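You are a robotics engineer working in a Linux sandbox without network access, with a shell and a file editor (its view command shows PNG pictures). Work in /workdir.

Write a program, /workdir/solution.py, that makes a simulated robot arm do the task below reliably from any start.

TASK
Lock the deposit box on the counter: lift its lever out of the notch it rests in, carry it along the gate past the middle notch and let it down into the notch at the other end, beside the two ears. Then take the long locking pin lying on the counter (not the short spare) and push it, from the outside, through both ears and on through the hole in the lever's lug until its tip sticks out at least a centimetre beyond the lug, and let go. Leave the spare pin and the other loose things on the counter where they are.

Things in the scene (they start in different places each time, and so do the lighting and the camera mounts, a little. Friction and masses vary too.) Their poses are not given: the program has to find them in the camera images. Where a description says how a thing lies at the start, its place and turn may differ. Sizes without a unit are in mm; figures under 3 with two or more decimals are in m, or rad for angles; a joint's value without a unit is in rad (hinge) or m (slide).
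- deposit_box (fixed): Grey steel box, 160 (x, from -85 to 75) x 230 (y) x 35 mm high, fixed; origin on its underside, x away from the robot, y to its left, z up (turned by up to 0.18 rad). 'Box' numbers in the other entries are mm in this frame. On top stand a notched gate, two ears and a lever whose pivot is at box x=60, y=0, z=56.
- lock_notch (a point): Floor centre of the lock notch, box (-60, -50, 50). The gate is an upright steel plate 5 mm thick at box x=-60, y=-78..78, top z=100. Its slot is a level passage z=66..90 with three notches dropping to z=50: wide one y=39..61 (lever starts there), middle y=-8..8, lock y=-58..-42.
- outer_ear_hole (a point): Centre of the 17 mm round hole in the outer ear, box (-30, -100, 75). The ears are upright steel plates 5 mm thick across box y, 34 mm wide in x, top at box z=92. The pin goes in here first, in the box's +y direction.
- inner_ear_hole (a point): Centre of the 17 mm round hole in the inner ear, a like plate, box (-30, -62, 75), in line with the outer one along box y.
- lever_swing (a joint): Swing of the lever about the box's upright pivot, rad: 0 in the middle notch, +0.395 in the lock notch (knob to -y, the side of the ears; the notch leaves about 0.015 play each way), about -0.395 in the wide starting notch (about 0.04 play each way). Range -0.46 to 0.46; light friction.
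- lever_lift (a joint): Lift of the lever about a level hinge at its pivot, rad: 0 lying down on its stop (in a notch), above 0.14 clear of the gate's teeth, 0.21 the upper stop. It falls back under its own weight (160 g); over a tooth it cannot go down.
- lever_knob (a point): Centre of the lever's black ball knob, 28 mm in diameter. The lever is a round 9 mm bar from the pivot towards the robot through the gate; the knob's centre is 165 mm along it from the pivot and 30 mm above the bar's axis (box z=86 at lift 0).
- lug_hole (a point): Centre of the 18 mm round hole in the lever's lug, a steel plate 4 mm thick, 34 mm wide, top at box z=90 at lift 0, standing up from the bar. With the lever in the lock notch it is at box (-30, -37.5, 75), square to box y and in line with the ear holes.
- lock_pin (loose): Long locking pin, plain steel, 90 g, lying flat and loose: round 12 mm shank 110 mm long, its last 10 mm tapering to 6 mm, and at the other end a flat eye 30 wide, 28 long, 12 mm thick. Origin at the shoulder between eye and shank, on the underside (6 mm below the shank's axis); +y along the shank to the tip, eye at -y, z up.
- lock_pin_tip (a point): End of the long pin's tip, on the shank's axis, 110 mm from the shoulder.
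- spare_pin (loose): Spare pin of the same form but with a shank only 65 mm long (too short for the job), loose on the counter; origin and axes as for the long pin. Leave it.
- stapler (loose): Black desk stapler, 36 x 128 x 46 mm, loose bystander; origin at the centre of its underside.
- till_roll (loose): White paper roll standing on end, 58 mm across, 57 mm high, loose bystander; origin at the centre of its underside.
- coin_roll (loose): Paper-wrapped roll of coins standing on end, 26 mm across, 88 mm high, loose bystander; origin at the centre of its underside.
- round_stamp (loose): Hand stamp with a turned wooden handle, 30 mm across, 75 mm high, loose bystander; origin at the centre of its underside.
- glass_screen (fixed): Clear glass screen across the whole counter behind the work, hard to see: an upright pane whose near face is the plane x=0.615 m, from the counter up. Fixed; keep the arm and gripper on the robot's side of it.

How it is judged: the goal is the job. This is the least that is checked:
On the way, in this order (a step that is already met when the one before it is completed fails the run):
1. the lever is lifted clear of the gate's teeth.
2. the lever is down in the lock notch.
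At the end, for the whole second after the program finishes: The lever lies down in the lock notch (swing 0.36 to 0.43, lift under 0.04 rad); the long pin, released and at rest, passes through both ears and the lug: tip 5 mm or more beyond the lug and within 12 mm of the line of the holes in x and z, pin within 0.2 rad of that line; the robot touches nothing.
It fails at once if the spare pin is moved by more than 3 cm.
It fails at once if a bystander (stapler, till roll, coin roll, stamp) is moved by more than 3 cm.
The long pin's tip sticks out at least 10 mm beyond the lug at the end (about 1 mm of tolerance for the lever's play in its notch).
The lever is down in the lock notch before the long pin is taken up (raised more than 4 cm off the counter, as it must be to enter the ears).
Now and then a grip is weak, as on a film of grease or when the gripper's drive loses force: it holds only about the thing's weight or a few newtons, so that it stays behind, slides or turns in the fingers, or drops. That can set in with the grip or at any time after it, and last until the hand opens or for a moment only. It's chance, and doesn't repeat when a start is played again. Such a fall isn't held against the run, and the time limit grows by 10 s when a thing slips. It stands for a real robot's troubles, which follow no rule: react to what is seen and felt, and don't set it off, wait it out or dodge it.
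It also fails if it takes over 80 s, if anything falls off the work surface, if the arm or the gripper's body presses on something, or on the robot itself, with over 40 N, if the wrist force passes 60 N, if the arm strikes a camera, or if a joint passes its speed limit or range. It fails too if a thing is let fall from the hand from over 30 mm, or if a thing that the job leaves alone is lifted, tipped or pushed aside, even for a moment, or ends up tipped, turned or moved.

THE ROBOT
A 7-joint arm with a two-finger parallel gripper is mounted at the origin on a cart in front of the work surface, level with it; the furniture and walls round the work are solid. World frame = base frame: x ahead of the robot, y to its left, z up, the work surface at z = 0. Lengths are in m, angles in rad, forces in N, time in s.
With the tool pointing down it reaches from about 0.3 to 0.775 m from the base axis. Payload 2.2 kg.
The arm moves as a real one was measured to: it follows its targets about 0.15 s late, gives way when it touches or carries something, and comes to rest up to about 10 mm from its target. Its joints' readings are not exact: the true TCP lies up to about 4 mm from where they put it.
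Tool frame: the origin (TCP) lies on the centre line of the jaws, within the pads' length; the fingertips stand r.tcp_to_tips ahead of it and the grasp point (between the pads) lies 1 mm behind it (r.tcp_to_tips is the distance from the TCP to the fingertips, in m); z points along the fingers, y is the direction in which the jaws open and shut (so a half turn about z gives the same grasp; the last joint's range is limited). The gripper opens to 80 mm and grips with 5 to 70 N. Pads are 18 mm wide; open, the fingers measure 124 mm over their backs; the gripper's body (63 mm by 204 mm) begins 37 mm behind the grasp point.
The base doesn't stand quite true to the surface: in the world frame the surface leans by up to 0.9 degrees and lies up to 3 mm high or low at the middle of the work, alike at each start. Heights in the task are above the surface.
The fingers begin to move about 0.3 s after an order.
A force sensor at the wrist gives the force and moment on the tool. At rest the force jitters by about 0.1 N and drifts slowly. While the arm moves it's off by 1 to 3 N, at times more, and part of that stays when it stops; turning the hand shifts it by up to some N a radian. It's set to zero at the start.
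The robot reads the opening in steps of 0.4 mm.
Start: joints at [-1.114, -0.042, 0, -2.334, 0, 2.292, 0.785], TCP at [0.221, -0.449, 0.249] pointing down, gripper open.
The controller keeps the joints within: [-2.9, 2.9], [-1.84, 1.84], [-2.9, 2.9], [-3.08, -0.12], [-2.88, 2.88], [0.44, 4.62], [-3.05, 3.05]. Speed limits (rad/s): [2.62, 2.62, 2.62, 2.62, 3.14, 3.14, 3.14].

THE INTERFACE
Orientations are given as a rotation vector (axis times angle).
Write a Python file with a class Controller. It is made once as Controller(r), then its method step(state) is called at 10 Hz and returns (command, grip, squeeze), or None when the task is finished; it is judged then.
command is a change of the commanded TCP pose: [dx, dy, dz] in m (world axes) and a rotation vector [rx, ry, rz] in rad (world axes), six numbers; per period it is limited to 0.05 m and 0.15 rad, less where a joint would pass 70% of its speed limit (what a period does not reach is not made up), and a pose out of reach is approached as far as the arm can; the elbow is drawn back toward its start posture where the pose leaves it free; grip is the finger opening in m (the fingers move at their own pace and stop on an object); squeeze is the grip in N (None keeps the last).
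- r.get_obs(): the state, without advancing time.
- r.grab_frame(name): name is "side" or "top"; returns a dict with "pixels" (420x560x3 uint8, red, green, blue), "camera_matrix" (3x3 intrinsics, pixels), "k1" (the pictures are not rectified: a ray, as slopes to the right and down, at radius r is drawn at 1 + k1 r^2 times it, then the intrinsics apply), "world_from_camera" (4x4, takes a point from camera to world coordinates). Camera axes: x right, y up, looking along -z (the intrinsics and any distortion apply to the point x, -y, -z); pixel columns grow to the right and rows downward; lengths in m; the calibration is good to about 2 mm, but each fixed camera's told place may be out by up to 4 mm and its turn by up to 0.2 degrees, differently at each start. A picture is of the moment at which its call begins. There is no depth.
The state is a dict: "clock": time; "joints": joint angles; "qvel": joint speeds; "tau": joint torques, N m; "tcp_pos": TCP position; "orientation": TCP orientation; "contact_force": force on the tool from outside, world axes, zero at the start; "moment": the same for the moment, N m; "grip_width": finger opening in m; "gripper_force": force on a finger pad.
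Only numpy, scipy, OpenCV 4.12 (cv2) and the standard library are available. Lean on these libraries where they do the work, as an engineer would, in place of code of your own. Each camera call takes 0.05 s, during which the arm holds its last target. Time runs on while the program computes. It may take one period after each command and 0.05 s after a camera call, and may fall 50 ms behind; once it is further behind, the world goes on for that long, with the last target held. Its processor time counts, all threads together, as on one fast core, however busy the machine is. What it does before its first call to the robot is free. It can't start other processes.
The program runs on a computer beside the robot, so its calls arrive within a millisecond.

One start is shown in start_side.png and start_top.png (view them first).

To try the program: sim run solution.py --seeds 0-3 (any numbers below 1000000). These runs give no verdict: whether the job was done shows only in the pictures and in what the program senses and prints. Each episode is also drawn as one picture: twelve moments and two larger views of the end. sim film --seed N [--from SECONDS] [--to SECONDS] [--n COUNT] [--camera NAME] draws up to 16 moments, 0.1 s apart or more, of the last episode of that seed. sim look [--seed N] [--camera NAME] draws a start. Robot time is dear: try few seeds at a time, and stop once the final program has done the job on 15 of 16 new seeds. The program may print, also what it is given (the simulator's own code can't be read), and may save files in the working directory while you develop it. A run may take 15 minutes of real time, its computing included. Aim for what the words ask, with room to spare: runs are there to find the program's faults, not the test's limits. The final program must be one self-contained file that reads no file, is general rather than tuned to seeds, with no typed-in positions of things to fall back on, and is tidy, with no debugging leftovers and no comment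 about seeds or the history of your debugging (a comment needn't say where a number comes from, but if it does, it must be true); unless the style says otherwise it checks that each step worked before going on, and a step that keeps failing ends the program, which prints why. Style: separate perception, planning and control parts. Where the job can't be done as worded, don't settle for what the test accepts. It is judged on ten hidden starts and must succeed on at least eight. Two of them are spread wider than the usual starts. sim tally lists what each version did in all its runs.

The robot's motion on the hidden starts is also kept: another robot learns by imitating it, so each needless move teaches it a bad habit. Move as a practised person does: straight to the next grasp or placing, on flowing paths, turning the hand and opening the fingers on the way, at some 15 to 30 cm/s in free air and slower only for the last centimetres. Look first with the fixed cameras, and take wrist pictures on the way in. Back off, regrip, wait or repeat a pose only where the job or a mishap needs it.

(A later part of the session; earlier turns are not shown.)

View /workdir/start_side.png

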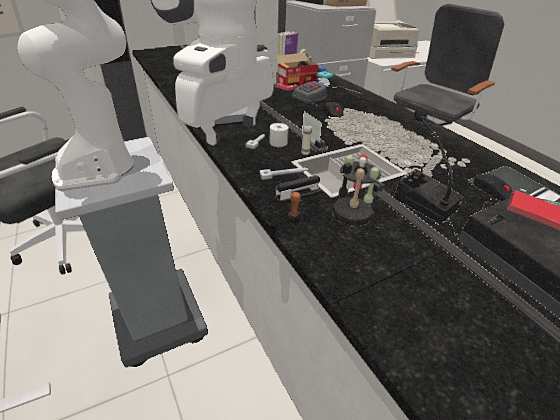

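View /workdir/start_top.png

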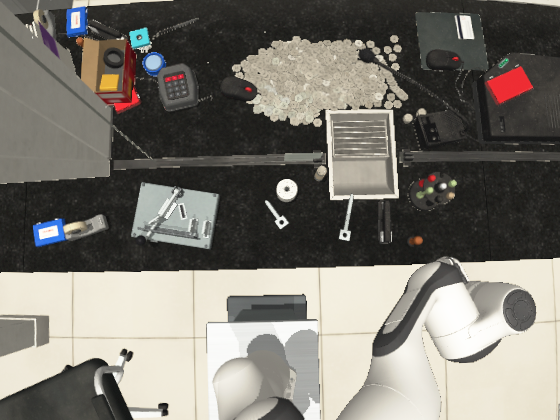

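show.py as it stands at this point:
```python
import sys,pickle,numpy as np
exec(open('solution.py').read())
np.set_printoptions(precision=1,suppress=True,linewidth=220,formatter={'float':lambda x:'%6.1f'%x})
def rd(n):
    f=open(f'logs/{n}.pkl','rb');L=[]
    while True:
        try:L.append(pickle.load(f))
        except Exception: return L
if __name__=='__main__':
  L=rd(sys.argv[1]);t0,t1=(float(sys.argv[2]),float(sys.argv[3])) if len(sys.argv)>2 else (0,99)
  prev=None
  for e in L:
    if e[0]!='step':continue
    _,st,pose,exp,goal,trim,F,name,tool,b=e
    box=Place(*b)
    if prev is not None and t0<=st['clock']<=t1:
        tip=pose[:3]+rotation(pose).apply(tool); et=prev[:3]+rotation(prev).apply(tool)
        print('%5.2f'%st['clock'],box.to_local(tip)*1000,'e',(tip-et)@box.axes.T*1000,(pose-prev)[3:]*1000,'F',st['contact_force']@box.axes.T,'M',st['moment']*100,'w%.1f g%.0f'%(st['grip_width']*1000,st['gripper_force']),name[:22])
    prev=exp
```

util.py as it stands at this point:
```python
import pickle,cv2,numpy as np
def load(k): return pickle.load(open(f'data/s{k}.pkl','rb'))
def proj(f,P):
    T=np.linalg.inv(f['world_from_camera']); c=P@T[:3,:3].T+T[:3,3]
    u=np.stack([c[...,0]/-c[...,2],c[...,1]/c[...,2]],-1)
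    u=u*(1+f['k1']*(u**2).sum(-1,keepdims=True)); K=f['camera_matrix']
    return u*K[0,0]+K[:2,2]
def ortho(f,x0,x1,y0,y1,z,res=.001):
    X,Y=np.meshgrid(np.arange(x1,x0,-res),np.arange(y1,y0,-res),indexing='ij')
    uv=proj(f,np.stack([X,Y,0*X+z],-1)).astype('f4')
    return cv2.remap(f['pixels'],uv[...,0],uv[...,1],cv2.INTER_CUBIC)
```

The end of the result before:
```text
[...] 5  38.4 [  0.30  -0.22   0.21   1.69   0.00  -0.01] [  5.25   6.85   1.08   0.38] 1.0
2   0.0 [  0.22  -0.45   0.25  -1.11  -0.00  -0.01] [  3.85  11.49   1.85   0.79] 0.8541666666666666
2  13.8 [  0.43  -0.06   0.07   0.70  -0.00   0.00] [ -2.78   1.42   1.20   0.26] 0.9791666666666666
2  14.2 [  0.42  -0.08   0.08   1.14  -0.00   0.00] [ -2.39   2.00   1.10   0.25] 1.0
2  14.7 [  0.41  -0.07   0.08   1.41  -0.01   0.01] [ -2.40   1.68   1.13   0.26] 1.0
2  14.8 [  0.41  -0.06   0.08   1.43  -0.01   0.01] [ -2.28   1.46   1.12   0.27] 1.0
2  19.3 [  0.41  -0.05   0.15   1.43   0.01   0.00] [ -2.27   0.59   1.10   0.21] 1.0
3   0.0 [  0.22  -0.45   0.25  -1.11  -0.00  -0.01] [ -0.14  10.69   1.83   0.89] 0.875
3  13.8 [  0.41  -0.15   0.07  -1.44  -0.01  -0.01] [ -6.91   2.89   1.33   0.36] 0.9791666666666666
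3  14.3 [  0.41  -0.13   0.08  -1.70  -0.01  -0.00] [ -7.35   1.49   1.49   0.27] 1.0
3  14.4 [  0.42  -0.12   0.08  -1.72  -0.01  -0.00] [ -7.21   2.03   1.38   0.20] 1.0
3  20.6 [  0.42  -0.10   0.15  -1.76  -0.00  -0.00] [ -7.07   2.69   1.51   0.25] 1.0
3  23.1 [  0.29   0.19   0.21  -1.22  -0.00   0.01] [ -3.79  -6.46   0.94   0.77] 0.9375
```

```bash
cd /workdir; cat > t6.py <<'E'
exec(open('t5.py').read().split('for H in')[0])
for n in (1,5,2,3,4):
    L=rd(n)
    for i,e in enumerate(L):
        if e[0]=='frame' and e[1]=='top':
            nx=next((x for x in L[i:] if x[0]=='step'));pv=[x for x in L[:i] if x[0]=='step']
            if not pv or not pv[-1][8].any(): continue
            tool=pv[-1][8];v=View(e[4]);T=rotation(e[3]);tip=e[3][:3]+T.apply(tool);ax=T.apply([np.sign(tool[0]),0,0]);sight_shank.info=0
            d=disc(v,e[3],.281,.034)[0]*1.2e-3;d[2]=0
            print(n,e[2],sight_shank(v,tip+d[:3],ax),sight_shank.info,nx[1]['grip_width'])
E
python3 t6.py; python3 show.py 5 11.0 12.2 | cut -c1-170;  python3 show.py 5 17.8 20.2 | cut -c1-170; python3 show.py 5 3.7 8.4 | cut -c1-170
```

```text
1 16.5833 (np.float64(0.00036543419239146017), np.float64(-0.0009999999999999731)) (np.int64(30), np.float64(-0.000623814373100667)) 0.029484000000000003
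5 13.8333 (np.float64(-0.009690962298529263), np.float64(-0.0034999999999999754)) (np.int64(24), np.float64(-0.08743187809063774)) 0.030240000000000003
5 14.2833 (np.float64(-0.006296260404632302), np.float64(0.007000000000000034)) (np.int64(10), np.float64(-0.11474741710313753)) 0.030240000000000003
5 14.7333 (np.float64(-0.008629140235863818), np.float64(-0.003999999999999976)) (np.int64(26), np.float64(-0.10379879037953244)) 0.030240000000000003
5 15.1833 (None, None) 0 0.030240000000000003
5 15.1833 (None, None) 0 0.030240000000000003
2 13.7833 (np.float64(-0.0017615654688427607), np.float64(0.004500000000000032)) (np.int64(20), np.float64(-0.042603935500955634)) 0.029484000000000003
2 14.2333 (np.float64(-0.0015672015302000428), np.float64(0.006000000000000033)) (np.int64(28), np.float64(-0.03177040755900855)) 0.029484000000000003
2 14.6833 (np.float64(-0.0019342731079793967), np.float64(0.005500000000000033)) (np.int64(30), np.float64(-0.031318791682437)) 0.029484000000000003
2 14.8333 (np.float64(-0.0019960650453471436), np.float64(0.006000000000000033)) (np.int64(29), np.float64(-0.027040112560855496)) 0.029484000000000003
3 13.85 (None, None) 0 0.029484000000000003
3 14.3 (None, None) 0 0.029484000000000003
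3 14.45 (None, None) 0 0.029484000000000003
4 19.75 (None, None) 0 0.029484000000000003
4 19.9 (None, None) 0 0.029484000000000003
11.08 [-141.4 -449.8   42.5] e [  -5.8    1.8    1.9] [  -2.5   11.3   -9.4] F [  -0.8    1.4   -0.1] M [   7.2   -1.2   -0.6] w48.0 g0 bring_pin/travel/follo
11.18 [-138.7 -452.4   33.4] e [  -5.0    1.6    2.6] [  -2.5   11.0   -8.9] F [   0.3    0.4   -0.7] M [   8.8   -2.6   -0.9] w48.0 g0 bring_pin/travel/follo
11.28 [-136.0 -454.0   26.5] e [  -3.4    1.2    3.2] [  -3.1    9.3   -7.2] F [   0.4    0.5   -0.3] M [   9.8   -2.0   -0.4] w48.0 g0 bring_pin/travel/follo
11.38 [-134.0 -455.2   20.7] e [  -1.8    0.7    3.0] [  -4.7    7.1   -5.2] F [  -0.0   -0.3   -0.4] M [   9.8   -2.2    0.5] w48.0 g0 bring_pin/close/hold/f
11.48 [-132.6 -456.1   15.3] e [  -0.6    0.1    1.6] [  -5.8    5.1   -3.6] F [  -0.2   -0.4    0.5] M [   9.9   -0.9   -0.2] w48.0 g0 bring_pin/close/hold/f
11.58 [-131.4 -456.8   11.6] e [   0.6   -0.6   -0.0] [  -5.5    2.7   -2.6] F [  -0.2    0.2   -0.1] M [  10.4   -0.0   -0.3] w48.0 g0 bring_pin/close/hold/f
11.68 [-130.8 -457.1   10.7] e [   1.2   -0.8   -0.2] [  -2.1    1.5   -1.2] F [  -3.7    2.1    5.9] M [  52.2   61.1    7.9] w48.0 g3 bring_pin/close/hold/f
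11.78 [-129.4 -454.8   10.4] e [   2.6    1.5   -0.6] [   2.8    1.6    2.5] F [  -2.3    7.2    7.0] M [ 163.4   45.9    7.2] w42.0 g4 bring_pin/close/hold/f
11.88 [-127.7 -452.6   10.2] e [   4.3    3.7   -0.7] [   7.1    0.3    4.9] F [   0.6    2.3    0.0] M [  36.7  -13.8    0.7] w32.1 g1 bring_pin/close/hold/f
11.98 [-128.7 -455.1   10.2] e [   3.2    1.2   -0.7] [   1.8   -3.0    4.2] F [   0.5    1.0    0.9] M [  18.8   -4.5    0.3] w30.2 g57 bring_pin/close/hold/f
12.08 [ -21.6 -510.6    6.1] e [   0.8   -2.8   -0.2] [  -5.7   -4.2    3.9] F [  -0.5    0.8   -0.2] M [  12.8   -1.6    0.5] w30.2 g57 bring_pin/follow
12.18 [ -23.3 -513.0    6.1] e [  -0.9   -5.2   -0.9] [ -10.2   -4.1    3.9] F [  -0.5    0.6   -0.2] M [   8.9    1.1   -0.5] w30.2 g57 bring_pin/follow
17.88 [ -23.2  -92.6   76.6] e [   0.8   -0.2    1.6] [   3.1   -3.3   -7.5] F [  -0.3    0.3   -1.3] M [ -15.8  -18.9  -16.4] w30.2 g57 bring_pin/insert/push/
17.98 [ -22.6  -86.8   76.5] e [   1.4    1.3    1.5] [   1.3   -3.1   -7.3] F [   0.4    0.8   -1.3] M [ -15.6  -27.0  -20.6] w30.2 g57 bring_pin/insert/push/
18.08 [ -21.9  -81.2   76.5] e [   2.1    2.1    1.5] [  -1.2   -2.9   -7.1] F [   0.0   -0.1   -1.0] M [ -14.7  -36.3  -23.4] w30.6 g58 bring_pin/insert/push/
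18.18 [ -21.4  -77.0   76.3] e [   2.6    1.0    1.3] [  -3.9   -2.3   -6.9] F [   0.2    0.6   -0.8] M [ -18.0  -40.8  -24.5] w30.6 g58 bring_pin/insert/push/
18.28 [ -21.0  -73.5   76.3] e [   3.0   -0.8    1.3] [  -5.6   -1.8   -6.9] F [   1.0    0.2   -0.8] M [ -21.6  -45.5  -26.4] w30.6 g58 bring_pin/insert/push/
18.38 [ -20.6  -69.3   76.3] e [   3.4   -1.8    1.3] [  -6.5   -1.7   -7.1] F [   0.6   -0.1   -0.4] M [ -24.7  -55.6  -29.1] w30.6 g58 bring_pin/insert/push/
18.48 [ -20.1  -64.1   76.5] e [   3.9   -1.8    1.5] [  -7.0   -1.7   -7.7] F [   1.9   -0.6   -0.8] M [ -27.2  -74.1  -35.7] w30.6 g58 bring_pin/insert/push/
18.58 [ -19.5  -58.5   76.7] e [   4.5   -1.5    1.7] [  -7.9   -1.8   -8.3] F [   3.1   -0.5   -0.6] M [ -31.1  -95.2  -40.9] w30.6 g58 bring_pin/insert/push/
18.68 [ -18.9  -53.1   77.0] e [   5.1   -1.4    2.0] [  -8.8   -1.8   -9.1] F [   3.9   -1.6   -1.5] M [ -35.5 -115.4  -45.3] w30.6 g58 bring_pin/insert/push/
18.78 [ -18.3  -48.0   77.3] e [   5.5   -1.6    2.3] [  -9.4   -1.7  -10.1] F [   4.5   -2.3   -1.0] M [ -40.2 -131.4  -48.2] w30.6 g58 bring_pin/insert/push/
18.88 [ -17.7  -43.1   77.6] e [   5.8   -1.9    2.6] [  -9.5   -1.7  -11.2] F [   5.9   -0.7   -0.8] M [ -44.5 -147.5  -49.8] w30.6 g58 bring_pin/insert/push/
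18.98 [ -17.1  -38.0   78.1] e [   6.0   -2.2    3.1] [  -9.2   -1.7  -12.6] F [   5.9   -1.6   -1.2] M [ -48.0 -162.0  -49.9] w30.6 g58 bring_pin/insert/push/
19.08 [ -16.5  -32.8   78.6] e [   6.1   -2.2    3.6] [  -8.1   -1.8  -14.3] F [   6.2   -1.9   -0.8] M [ -50.1 -173.4  -49.6] w30.6 g58 bring_pin/insert/push/
19.18 [ -16.0  -27.5   78.9] e [   6.0   -2.2    3.9] [  -7.0   -1.9  -15.5] F [   6.3   -3.1   -0.2] M [ -54.3 -197.8  -50.4] w30.6 g58 bring_pin/insert/push/
19.28 [ -15.5  -22.4   78.2] e [   5.8   -2.3    3.2] [  -6.8   -2.2  -15.0] F [   9.0   -2.8    0.4] M [ -59.7 -236.5  -53.1] w30.6 g58 bring_pin/insert/push/
19.38 [ -14.9  -17.5   76.4] e [   5.7   -2.8    1.4] [  -6.9   -2.6  -13.0] F [  10.2   -3.6    0.3] M [ -62.3 -256.3  -52.1] w30.6 g58 bring_pin/insert/push/
19.48 [ -14.3  -12.4   74.6] e [   5.4   -2.8   -0.4] [  -5.6   -3.1  -11.2] F [  10.4   -3.3   -0.4] M [ -63.1 -250.6  -44.5] w30.6 g58 bring_pin/insert/push/
19.58 [ -13.9   -7.2   73.6] e [   4.7   -2.3   -1.4] [  -2.8   -3.5  -10.6] F [   9.9   -3.7   -1.3] M [ -61.6 -250.0  -38.2] w30.6 g58 bring_pin/release/open
19.68 [ -13.7   -3.1   73.3] e [   3.9   -1.8   -1.7] [  -0.2   -3.4  -11.1] F [  10.8   -3.1   -1.6] M [ -61.9 -262.5  -34.7] w30.6 g58 bring_pin/release/open
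19.78 [ -13.8   -1.6   73.3] e [   3.2   -2.4   -1.7] [   2.0   -2.5  -11.7] F [  11.6   -2.1   -0.8] M [ -48.9 -277.7  -33.7] w30.6 g58 bring_pin/release/open
19.88 [ -13.8   -1.5   73.2] e [   2.9   -3.0   -1.8] [   2.6   -1.7  -11.5] F [  10.9   -3.4   -1.2] M [ -65.4 -276.5  -33.4] w30.6 g58 bring_pin/release/open
19.98 [ -17.0 -121.1   75.8] e [  -0.2   -1.5   -3.4] [   6.8    0.7    4.2] F [   2.9   -2.2   -0.0] M [ -70.7 -117.3  -14.7] w36.7 g3 bring_pin/release/foll
20.08 [ -19.8 -118.5   74.8] e [  -3.1    1.2   -4.9] [  13.0    2.3   16.2] F [   2.5   -1.0   -2.0] M [ -36.4  -91.2  -11.7] w45.4 g2 bring_pin/release/foll
20.18 [ -19.4 -116.4   77.7] e [  -2.7    3.5   -4.6] [  16.8    2.8   16.0] F [  -0.5    1.5   -0.9] M [  -0.7    2.3   -2.8] w47.6 g0 bring_pin/release/foll
 3.78 [-113.8   16.7  195.9] e [  -6.4    0.1    6.5] [  11.8  -21.6   -7.2] F [  -0.1    1.0   -0.6] M [  13.2    5.9    0.4] w60.1 g0 follow
 3.88 [-107.5   33.9  188.4] e [  -6.7   -2.6    5.6] [  11.0  -16.7   -6.3] F [   0.3    1.3    0.8] M [   9.0    3.6    0.6] w60.1 g0 follow
 3.98 [-102.6   46.0  179.4] e [  -6.5   -4.8    4.1] [   9.3   -9.5   -4.5] F [   0.6    1.7   -0.1] M [  11.7    3.8    1.4] w60.1 g0 follow
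 4.08 [ -98.8   52.0  169.8] e [  -5.5   -7.3    2.9] [   5.1   -1.0   -2.7] F [   0.7    1.8   -0.1] M [  12.1   -0.5    0.1] w60.1 g0 follow
 4.18 [ -97.9   52.1  157.4] e [  -5.9  -10.9    0.8] [   1.2    7.9   -7.3] F [   0.3    1.4    0.5] M [  -3.3    4.3   -0.1] w60.1 g0 follow
 4.28 [ -98.8   52.3  141.5] e [  -7.0  -11.5   -2.3] [   1.1   11.6  -14.1] F [  -0.5    0.6    0.2] M [  -3.3   -1.0   -0.0] w60.1 g0 follow
 4.38 [-100.8   55.0  124.0] e [  -8.8   -8.8   -5.6] [   1.9   15.4  -15.2] F [   0.1    1.5   -0.6] M [   1.6    2.6    0.1] w60.1 g0 follow
 4.48 [-101.7   58.1  110.2] e [  -9.6   -5.6   -5.9] [   1.8   21.7  -12.6] F [  -0.2    1.6   -1.1] M [   2.4    4.6    0.0] w60.1 g0 follow
 4.58 [-100.1   59.9  102.6] e [  -8.0   -3.7   -3.0] [   1.2   22.7   -9.7] F [  -0.2    1.3   -0.5] M [   2.0    1.6   -0.3] w60.1 g0 follow
 4.68 [ -97.8   60.8   98.1] e [  -5.6   -2.8    0.4] [   0.8   17.7   -7.8] F [   0.0    0.5    0.3] M [  -0.0   -0.4   -0.5] w60.1 g0 follow
 4.78 [ -95.8   61.4   94.2] e [  -3.6   -2.1    2.4] [   0.6   10.6   -6.1] F [   0.1   -0.0    0.0] M [   0.1    1.0   -0.7] w60.1 g0 close/hold/follow
 4.88 [ -94.3   62.1   90.3] e [  -2.0   -1.4    2.4] [   0.5    4.3   -4.2] F [  -0.2    0.9    0.3] M [  -0.8    3.3   -0.3] w60.1 g0 close/hold/follow
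 4.98 [ -92.3   63.4   87.9] e [  -0.0   -0.1    2.2] [   1.0    0.5    0.3] F [  -0.0    0.1   -0.4] M [   0.3    4.9   -0.5] w60.1 g0 close/hold/follow
 5.08 [ -89.7   64.1   88.1] e [   2.6    0.6    3.1] [   0.9   -5.6    4.2] F [  -0.2    0.9    0.1] M [  -1.1    2.9   -0.6] w60.1 g0 close/hold/follow
 5.18 [ -88.2   64.2   88.0] e [   4.1    0.7    3.0] [   1.3  -10.8    5.2] F [  -0.1    0.8    0.0] M [   0.7    1.6   -0.2] w53.7 g0 close/hold/follow
 5.28 [ -88.3   63.7   87.2] e [   4.0    0.3    2.2] [   2.6  -13.2    2.0] F [  -0.1    0.6   -0.2] M [  -0.5    4.6    0.2] w44.2 g0 close/hold/follow
 5.38 [ -88.9   63.7   86.2] e [   3.4    0.2    1.2] [   4.8  -14.2   -1.4] F [   0.0   -0.0    0.7] M [ -11.2    1.6    0.4] w34.4 g0 close/hold/follow
 5.48 [ -89.7   63.7   85.2] e [   2.6    0.2    0.2] [   3.1  -13.1   -3.7] F [   0.9    0.7    1.8] M [   7.1  -15.9    5.1] w27.2 g20 close/hold/follow
 5.58 [ -89.7   64.0   85.0] e [   2.6    0.5   -0.0] [  -2.8  -10.5   -1.6] F [   2.4    0.2    2.9] M [  -4.2  -44.6   13.3] w27.2 g20 throw_lever/move/follo
 5.68 [ -89.7   64.2   84.8] e [   2.5    0.7   -0.8] [  -5.3   -5.6    1.3] F [   2.9    0.1    3.7] M [  -5.8  -54.1   16.0] w27.2 g20 throw_lever/move/follo
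 5.78 [ -89.5   64.1   85.1] e [   2.2    0.9   -3.0] [  -5.3   -0.1    4.6] F [   1.5    0.6    2.1] M [  -9.3  -14.7   15.3] w27.2 g20 throw_lever/move/follo
 5.88 [ -89.0   63.9   87.5] e [   1.5    1.2   -6.0] [  -4.4    4.9    7.3] F [   0.4    2.3   -2.3] M [  -0.9    6.9   15.8] w27.2 g20 throw_lever/move/follo
 5.98 [ -87.6   63.2   94.5] e [   1.1    1.4   -6.6] [  -3.4    6.2    7.2] F [  -0.2    2.1   -1.7] M [   1.6   32.4   11.2] w27.2 g20 throw_lever/move/follo
 6.08 [ -85.8   61.7  103.0] e [   1.2    1.5   -5.2] [  -5.7    1.9    4.8] F [   0.9    1.7   -1.3] M [  13.1    9.8    8.5] w27.2 g20 throw_lever/move/follo
 6.18 [ -86.2   57.7  106.8] e [   0.5    0.8   -6.1] [  -9.5    0.5    0.3] F [  -1.2    4.1   -1.0] M [  61.5   34.5   20.0] w27.2 g20 throw_lever/move/follo
 6.28 [ -88.8   50.3  106.9] e [  -0.8   -0.6   -7.8] [ -11.4    4.6   -3.1] F [  -3.5    5.2   -0.2] M [  97.8   85.5   39.0] w27.2 g20 throw_lever/move/follo
 6.38 [ -91.3   41.0  108.0] e [  -0.8   -0.8   -7.3] [ -12.7    8.4   -5.3] F [  -5.1    4.7   -1.8] M [  89.1  107.7   34.3] w27.2 g20 throw_lever/move/follo
 6.48 [ -93.2   29.9  110.0] e [  -0.0   -0.7   -5.3] [ -16.5   10.0   -6.8] F [  -3.1    4.4   -0.1] M [  84.9  106.5   33.4] w27.2 g20 throw_lever/move/follo
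 6.58 [ -94.7   17.7  111.9] e [   0.7   -0.7   -3.4] [ -20.6   11.4   -8.5] F [  -3.0    4.7   -1.7] M [  74.7   66.2   33.5] w27.2 g20 throw_lever/move/follo
 6.68 [ -95.4    4.9  112.8] e [   1.3   -1.2   -2.5] [ -22.8   14.0   -9.8] F [  -3.1    4.8   -1.9] M [  70.0   62.7   34.9] w27.2 g20 throw_lever/move/follo
 6.78 [ -95.3   -7.9  112.9] e [   1.6   -1.6   -2.4] [ -21.9   15.7   -8.9] F [  -2.8    3.9   -2.0] M [  73.9   67.2   42.8] w27.2 g20 throw_lever/move/follo
 6.88 [ -94.3  -20.5  112.8] e [   1.7   -2.1   -2.6] [ -20.0   16.3   -7.1] F [  -2.4    3.7   -1.4] M [  63.8   56.3   42.8] w27.2 g20 throw_lever/move/follo
 6.98 [ -92.4  -31.6  112.8] e [   1.9   -2.1   -2.6] [ -16.5   15.2   -5.2] F [  -2.5    3.8   -0.4] M [  53.2   41.4   40.0] w27.2 g20 throw_lever/move/follo
 7.08 [ -90.4  -40.0  112.8] e [   2.0   -1.3   -2.5] [ -14.9   13.6   -3.7] F [  -0.8    1.8   -3.0] M [  33.6   24.5   26.4] w27.2 g20 throw_lever/move/follo
 7.18 [ -88.7  -46.0  113.0] e [   1.8   -0.2   -2.4] [ -14.8   11.6   -2.7] F [  -0.3    1.4   -1.8] M [  20.8    8.1   13.8] w27.2 g20 throw_lever/move/follo
 7.28 [ -87.0  -50.8  113.2] e [   1.8    0.2   -2.1] [ -13.3    9.0   -2.0] F [  -0.0    1.2   -2.6] M [  13.9   -5.7    6.6] w27.2 g20 throw_lever/move/follo
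 7.38 [ -85.5  -54.5  113.6] e [   1.9    0.4   -1.7] [ -10.4    6.1   -1.5] F [   0.8    0.8   -2.1] M [   4.8  -15.1   -2.0] w27.2 g20 throw_lever/lower/move
 7.48 [ -84.3  -57.5  114.0] e [   2.2    0.3   -1.0] [  -4.7    3.9   -1.0] F [   1.4    1.1   -2.5] M [   6.7  -43.9   -7.9] w27.2 g20 throw_lever/lower/move
 7.58 [ -84.2  -59.1  113.3] e [   2.1    0.7   -0.3] [  -3.3   -1.1   -1.0] F [   7.8    3.6   -4.6] M [  63.1 -166.7  -14.1] w27.2 g20 throw_lever/lower/move
 7.68 [ -85.6  -59.2  109.8] e [   1.3    1.7   -0.7] [  -4.3   -7.8   -0.2] F [   9.3    4.0   -4.6] M [  73.1 -209.8  -22.9] w27.2 g20 throw_lever/lower/move
 7.78 [ -87.3  -60.3  103.6] e [   0.6    1.2   -2.3] [  -6.9   -7.6    2.6] F [   7.4    4.3   -4.3] M [  65.6 -169.1  -12.0] w27.2 g20 throw_lever/lower/move
 7.88 [ -88.5  -61.2   98.0] e [   0.1    0.6   -2.7] [  -8.6   -3.0    5.1] F [   5.8    3.9   -4.2] M [  57.3 -144.3   -3.6] w27.2 g20 throw_lever/lower/move
 7.98 [ -89.4  -61.5   94.1] e [  -0.4    0.6   -1.6] [  -9.4    0.2    6.5] F [   6.0    3.8   -3.1] M [  46.4 -139.3   -4.1] w27.2 g20 throw_lever/lower/move
 8.08 [ -90.0  -61.7   91.4] e [  -0.7    0.5    0.1] [  -9.3    2.0    6.8] F [   5.7    3.7   -2.4] M [  43.1 -125.5   -5.5] w27.2 g20 throw_lever/open/hold/
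 8.18 [ -90.2  -62.0   89.8] e [  -0.7    0.3    1.7] [  -6.7    2.7    5.4] F [   4.4    2.7   -2.1] M [  35.3 -108.0   -7.5] w27.2 g20 throw_lever/open/hold/
 8.28 [ -90.1  -62.5   89.4] e [  -0.6   -0.2    2.9] [  -4.3    2.8    3.5] F [   3.8    2.6   -1.4] M [  35.8  -93.1   -5.5] w27.2 g20 throw_lever/open/hold/
 8.38 [ -90.0  -62.8   89.3] e [  -0.5   -0.5    3.3] [  -2.5    2.0    1.9] F [   3.9    2.9   -1.5] M [  40.5  -94.4   -5.9] w27.2 g20 throw_lever/open/hold/
```

```bash
cd /workdir; cat > reg.py <<'E'
from show import *
X=[];Y=[];Wt=np.diag([1,1,1,.25,.25,.25])
for n in sys.argv[1:]:
    L=[e for e in rd(n) if e[0]=='step'];V=np.array([e[1]['qvel'] for e in L]);T=np.array([e[1]['clock'] for e in L])
    for i in range(5,len(L)-2):
        if T[i+1]-T[i-4]>.51 or 'lever' in L[i][7] or 'push' in L[i][7]: continue
        if np.linalg.norm((L[i][2]-L[i-1][2])[:3])<.006: continue
        J=Wt@jacobian(L[i][1]['joints'],L[i][2][:3]);e=Wt@twist(L[i-1][3],L[i][2]);v=V[i];a=(V[i+1]-V[i-1])/.2
        X.append(np.hstack([J*v,J*np.tanh(v/.03),J*a]));Y.append(e)
X=np.vstack(X);Y=np.concatenate(Y);print(len(Y),Y.std()*1000)
for cols in (list(range(14)),list(range(21))):
    A=X[:,cols];w=np.linalg.solve(A.T@A+1e-2*np.eye(len(cols)),A.T@Y);print(w.reshape(-1,7)*1000,(A@w-Y).std()*1000)
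E
python3 reg.py 2 3 4 5
```

```text
2574 4.1912289894931565
[[ -15.5   26.1  -21.8    7.8   -3.3   57.3   21.6]
 [  -4.7    3.4    0.1    3.4    2.7    3.2   -7.5]] 2.8870306542435213
[[ -15.1   26.2  -25.0   11.4   -2.7   58.8   21.6]
 [  -4.6    4.0    0.3    2.8    2.5    2.9   -7.4]
 [  -0.1    5.9   -0.1    2.7    0.3    5.9   -3.2]] 2.8109465553610713
```

```bash
cd /workdir; cat > t7.py <<'E'
exec(open('t5.py').read().split('for H in')[0])
from util import *
D=[];S=[]
g=[cv2.cvtColor(ortho(load(k)['top'],.28,.9,-.6,.7,0),cv2.COLOR_RGB2GRAY).astype('f4') for k in range(16)]
for k in range(16):
    d=load(k);pose=Arm(d['obs']).pose;x,w=disc(View(d['top']),pose,.281,.0335);D.append(x[:2])
    out=[]
    for (a,b,c,e) in [(100,330,830,1090),(20,250,150,500)]:
        W=np.eye(2,3,dtype='f4');cc,W=cv2.findTransformECC(g[0][a:b,c:e],g[k][a:b,c:e],W,cv2.MOTION_TRANSLATION);out+=[-W[1,2],-W[0,2]]
    S.append(out);print(k,x,w,np.array(out))
D=np.array(D);S=np.array(S);print(D.mean(0),D.std(0),S.std(0))
for j in range(4):
    p=np.polyfit(D[:,j%2],S[:,j],1);print(j,p,(np.polyval(p,D[:,j%2])-S[:,j]).std())
E
python3 t7.py
```

```text
0 [  2.50   0.30   1.04   1.49] 1.0 [ -0.00   0.00  -0.00  -0.00]
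1 [ -0.90   4.52   0.95   1.34] 1.0 [ -5.49   5.00  -7.88   4.96]
2 [  2.87  -0.14   0.88   1.25] 1.0 [  1.20   0.93  -0.21   2.07]
3 [  1.45  -3.12   0.84   1.24] 1.0 [ -1.57  -2.51  -6.18  -1.61]
4 [  0.43   2.55   1.12   1.26] 1.0 [ -4.62   0.57  -4.76  -1.94]
5 [ -3.03   3.85   1.10   1.36] 1.0 [ -8.52   1.24  -9.87  -0.65]
6 [  1.05  -1.96   0.64   1.29] 1.0 [ -0.39  -0.98  -4.69   1.81]
7 [  0.59  -0.01   1.11   1.32] 1.0 [ -0.70   0.97  -4.29   2.51]
8 [  0.11  -1.37   1.05   1.40] 1.0 [ -3.43  -0.79  -3.66  -1.30]
9 [  5.04   2.34   0.94   1.25] 1.0 [  2.60   1.18   2.82   0.79]
10 [  1.10   1.25   1.15   1.30] 1.0 [ -2.87   1.55  -3.58   1.36]
11 [ -2.94  -0.19   1.12   1.45] 1.0 [ -7.94   0.04  -9.89  -1.19]
12 [ -1.42   3.44   1.10   1.20] 1.0 [ -3.60   2.09  -3.45   2.27]
13 [  0.37   0.43   0.76   1.26] 1.0 [ -0.42   0.12  -2.22   2.22]
14 [  0.09   3.54   1.01   1.29] 1.0 [ -3.67   5.36  -6.19   6.66]
15 [  1.25   1.36   1.04   1.35] 1.0 [ -3.19   3.10  -4.88   4.11]
[  0.54   1.05] [  1.98   2.14] [  2.97   1.99   3.30   2.39]
0 [  1.36  -3.39] 1.251248479006262
1 [  0.76   0.32] 1.1301387480020062
2 [  1.46  -5.09] 1.6211017596222994
3 [  0.50   0.86] 2.1435564238270466
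```

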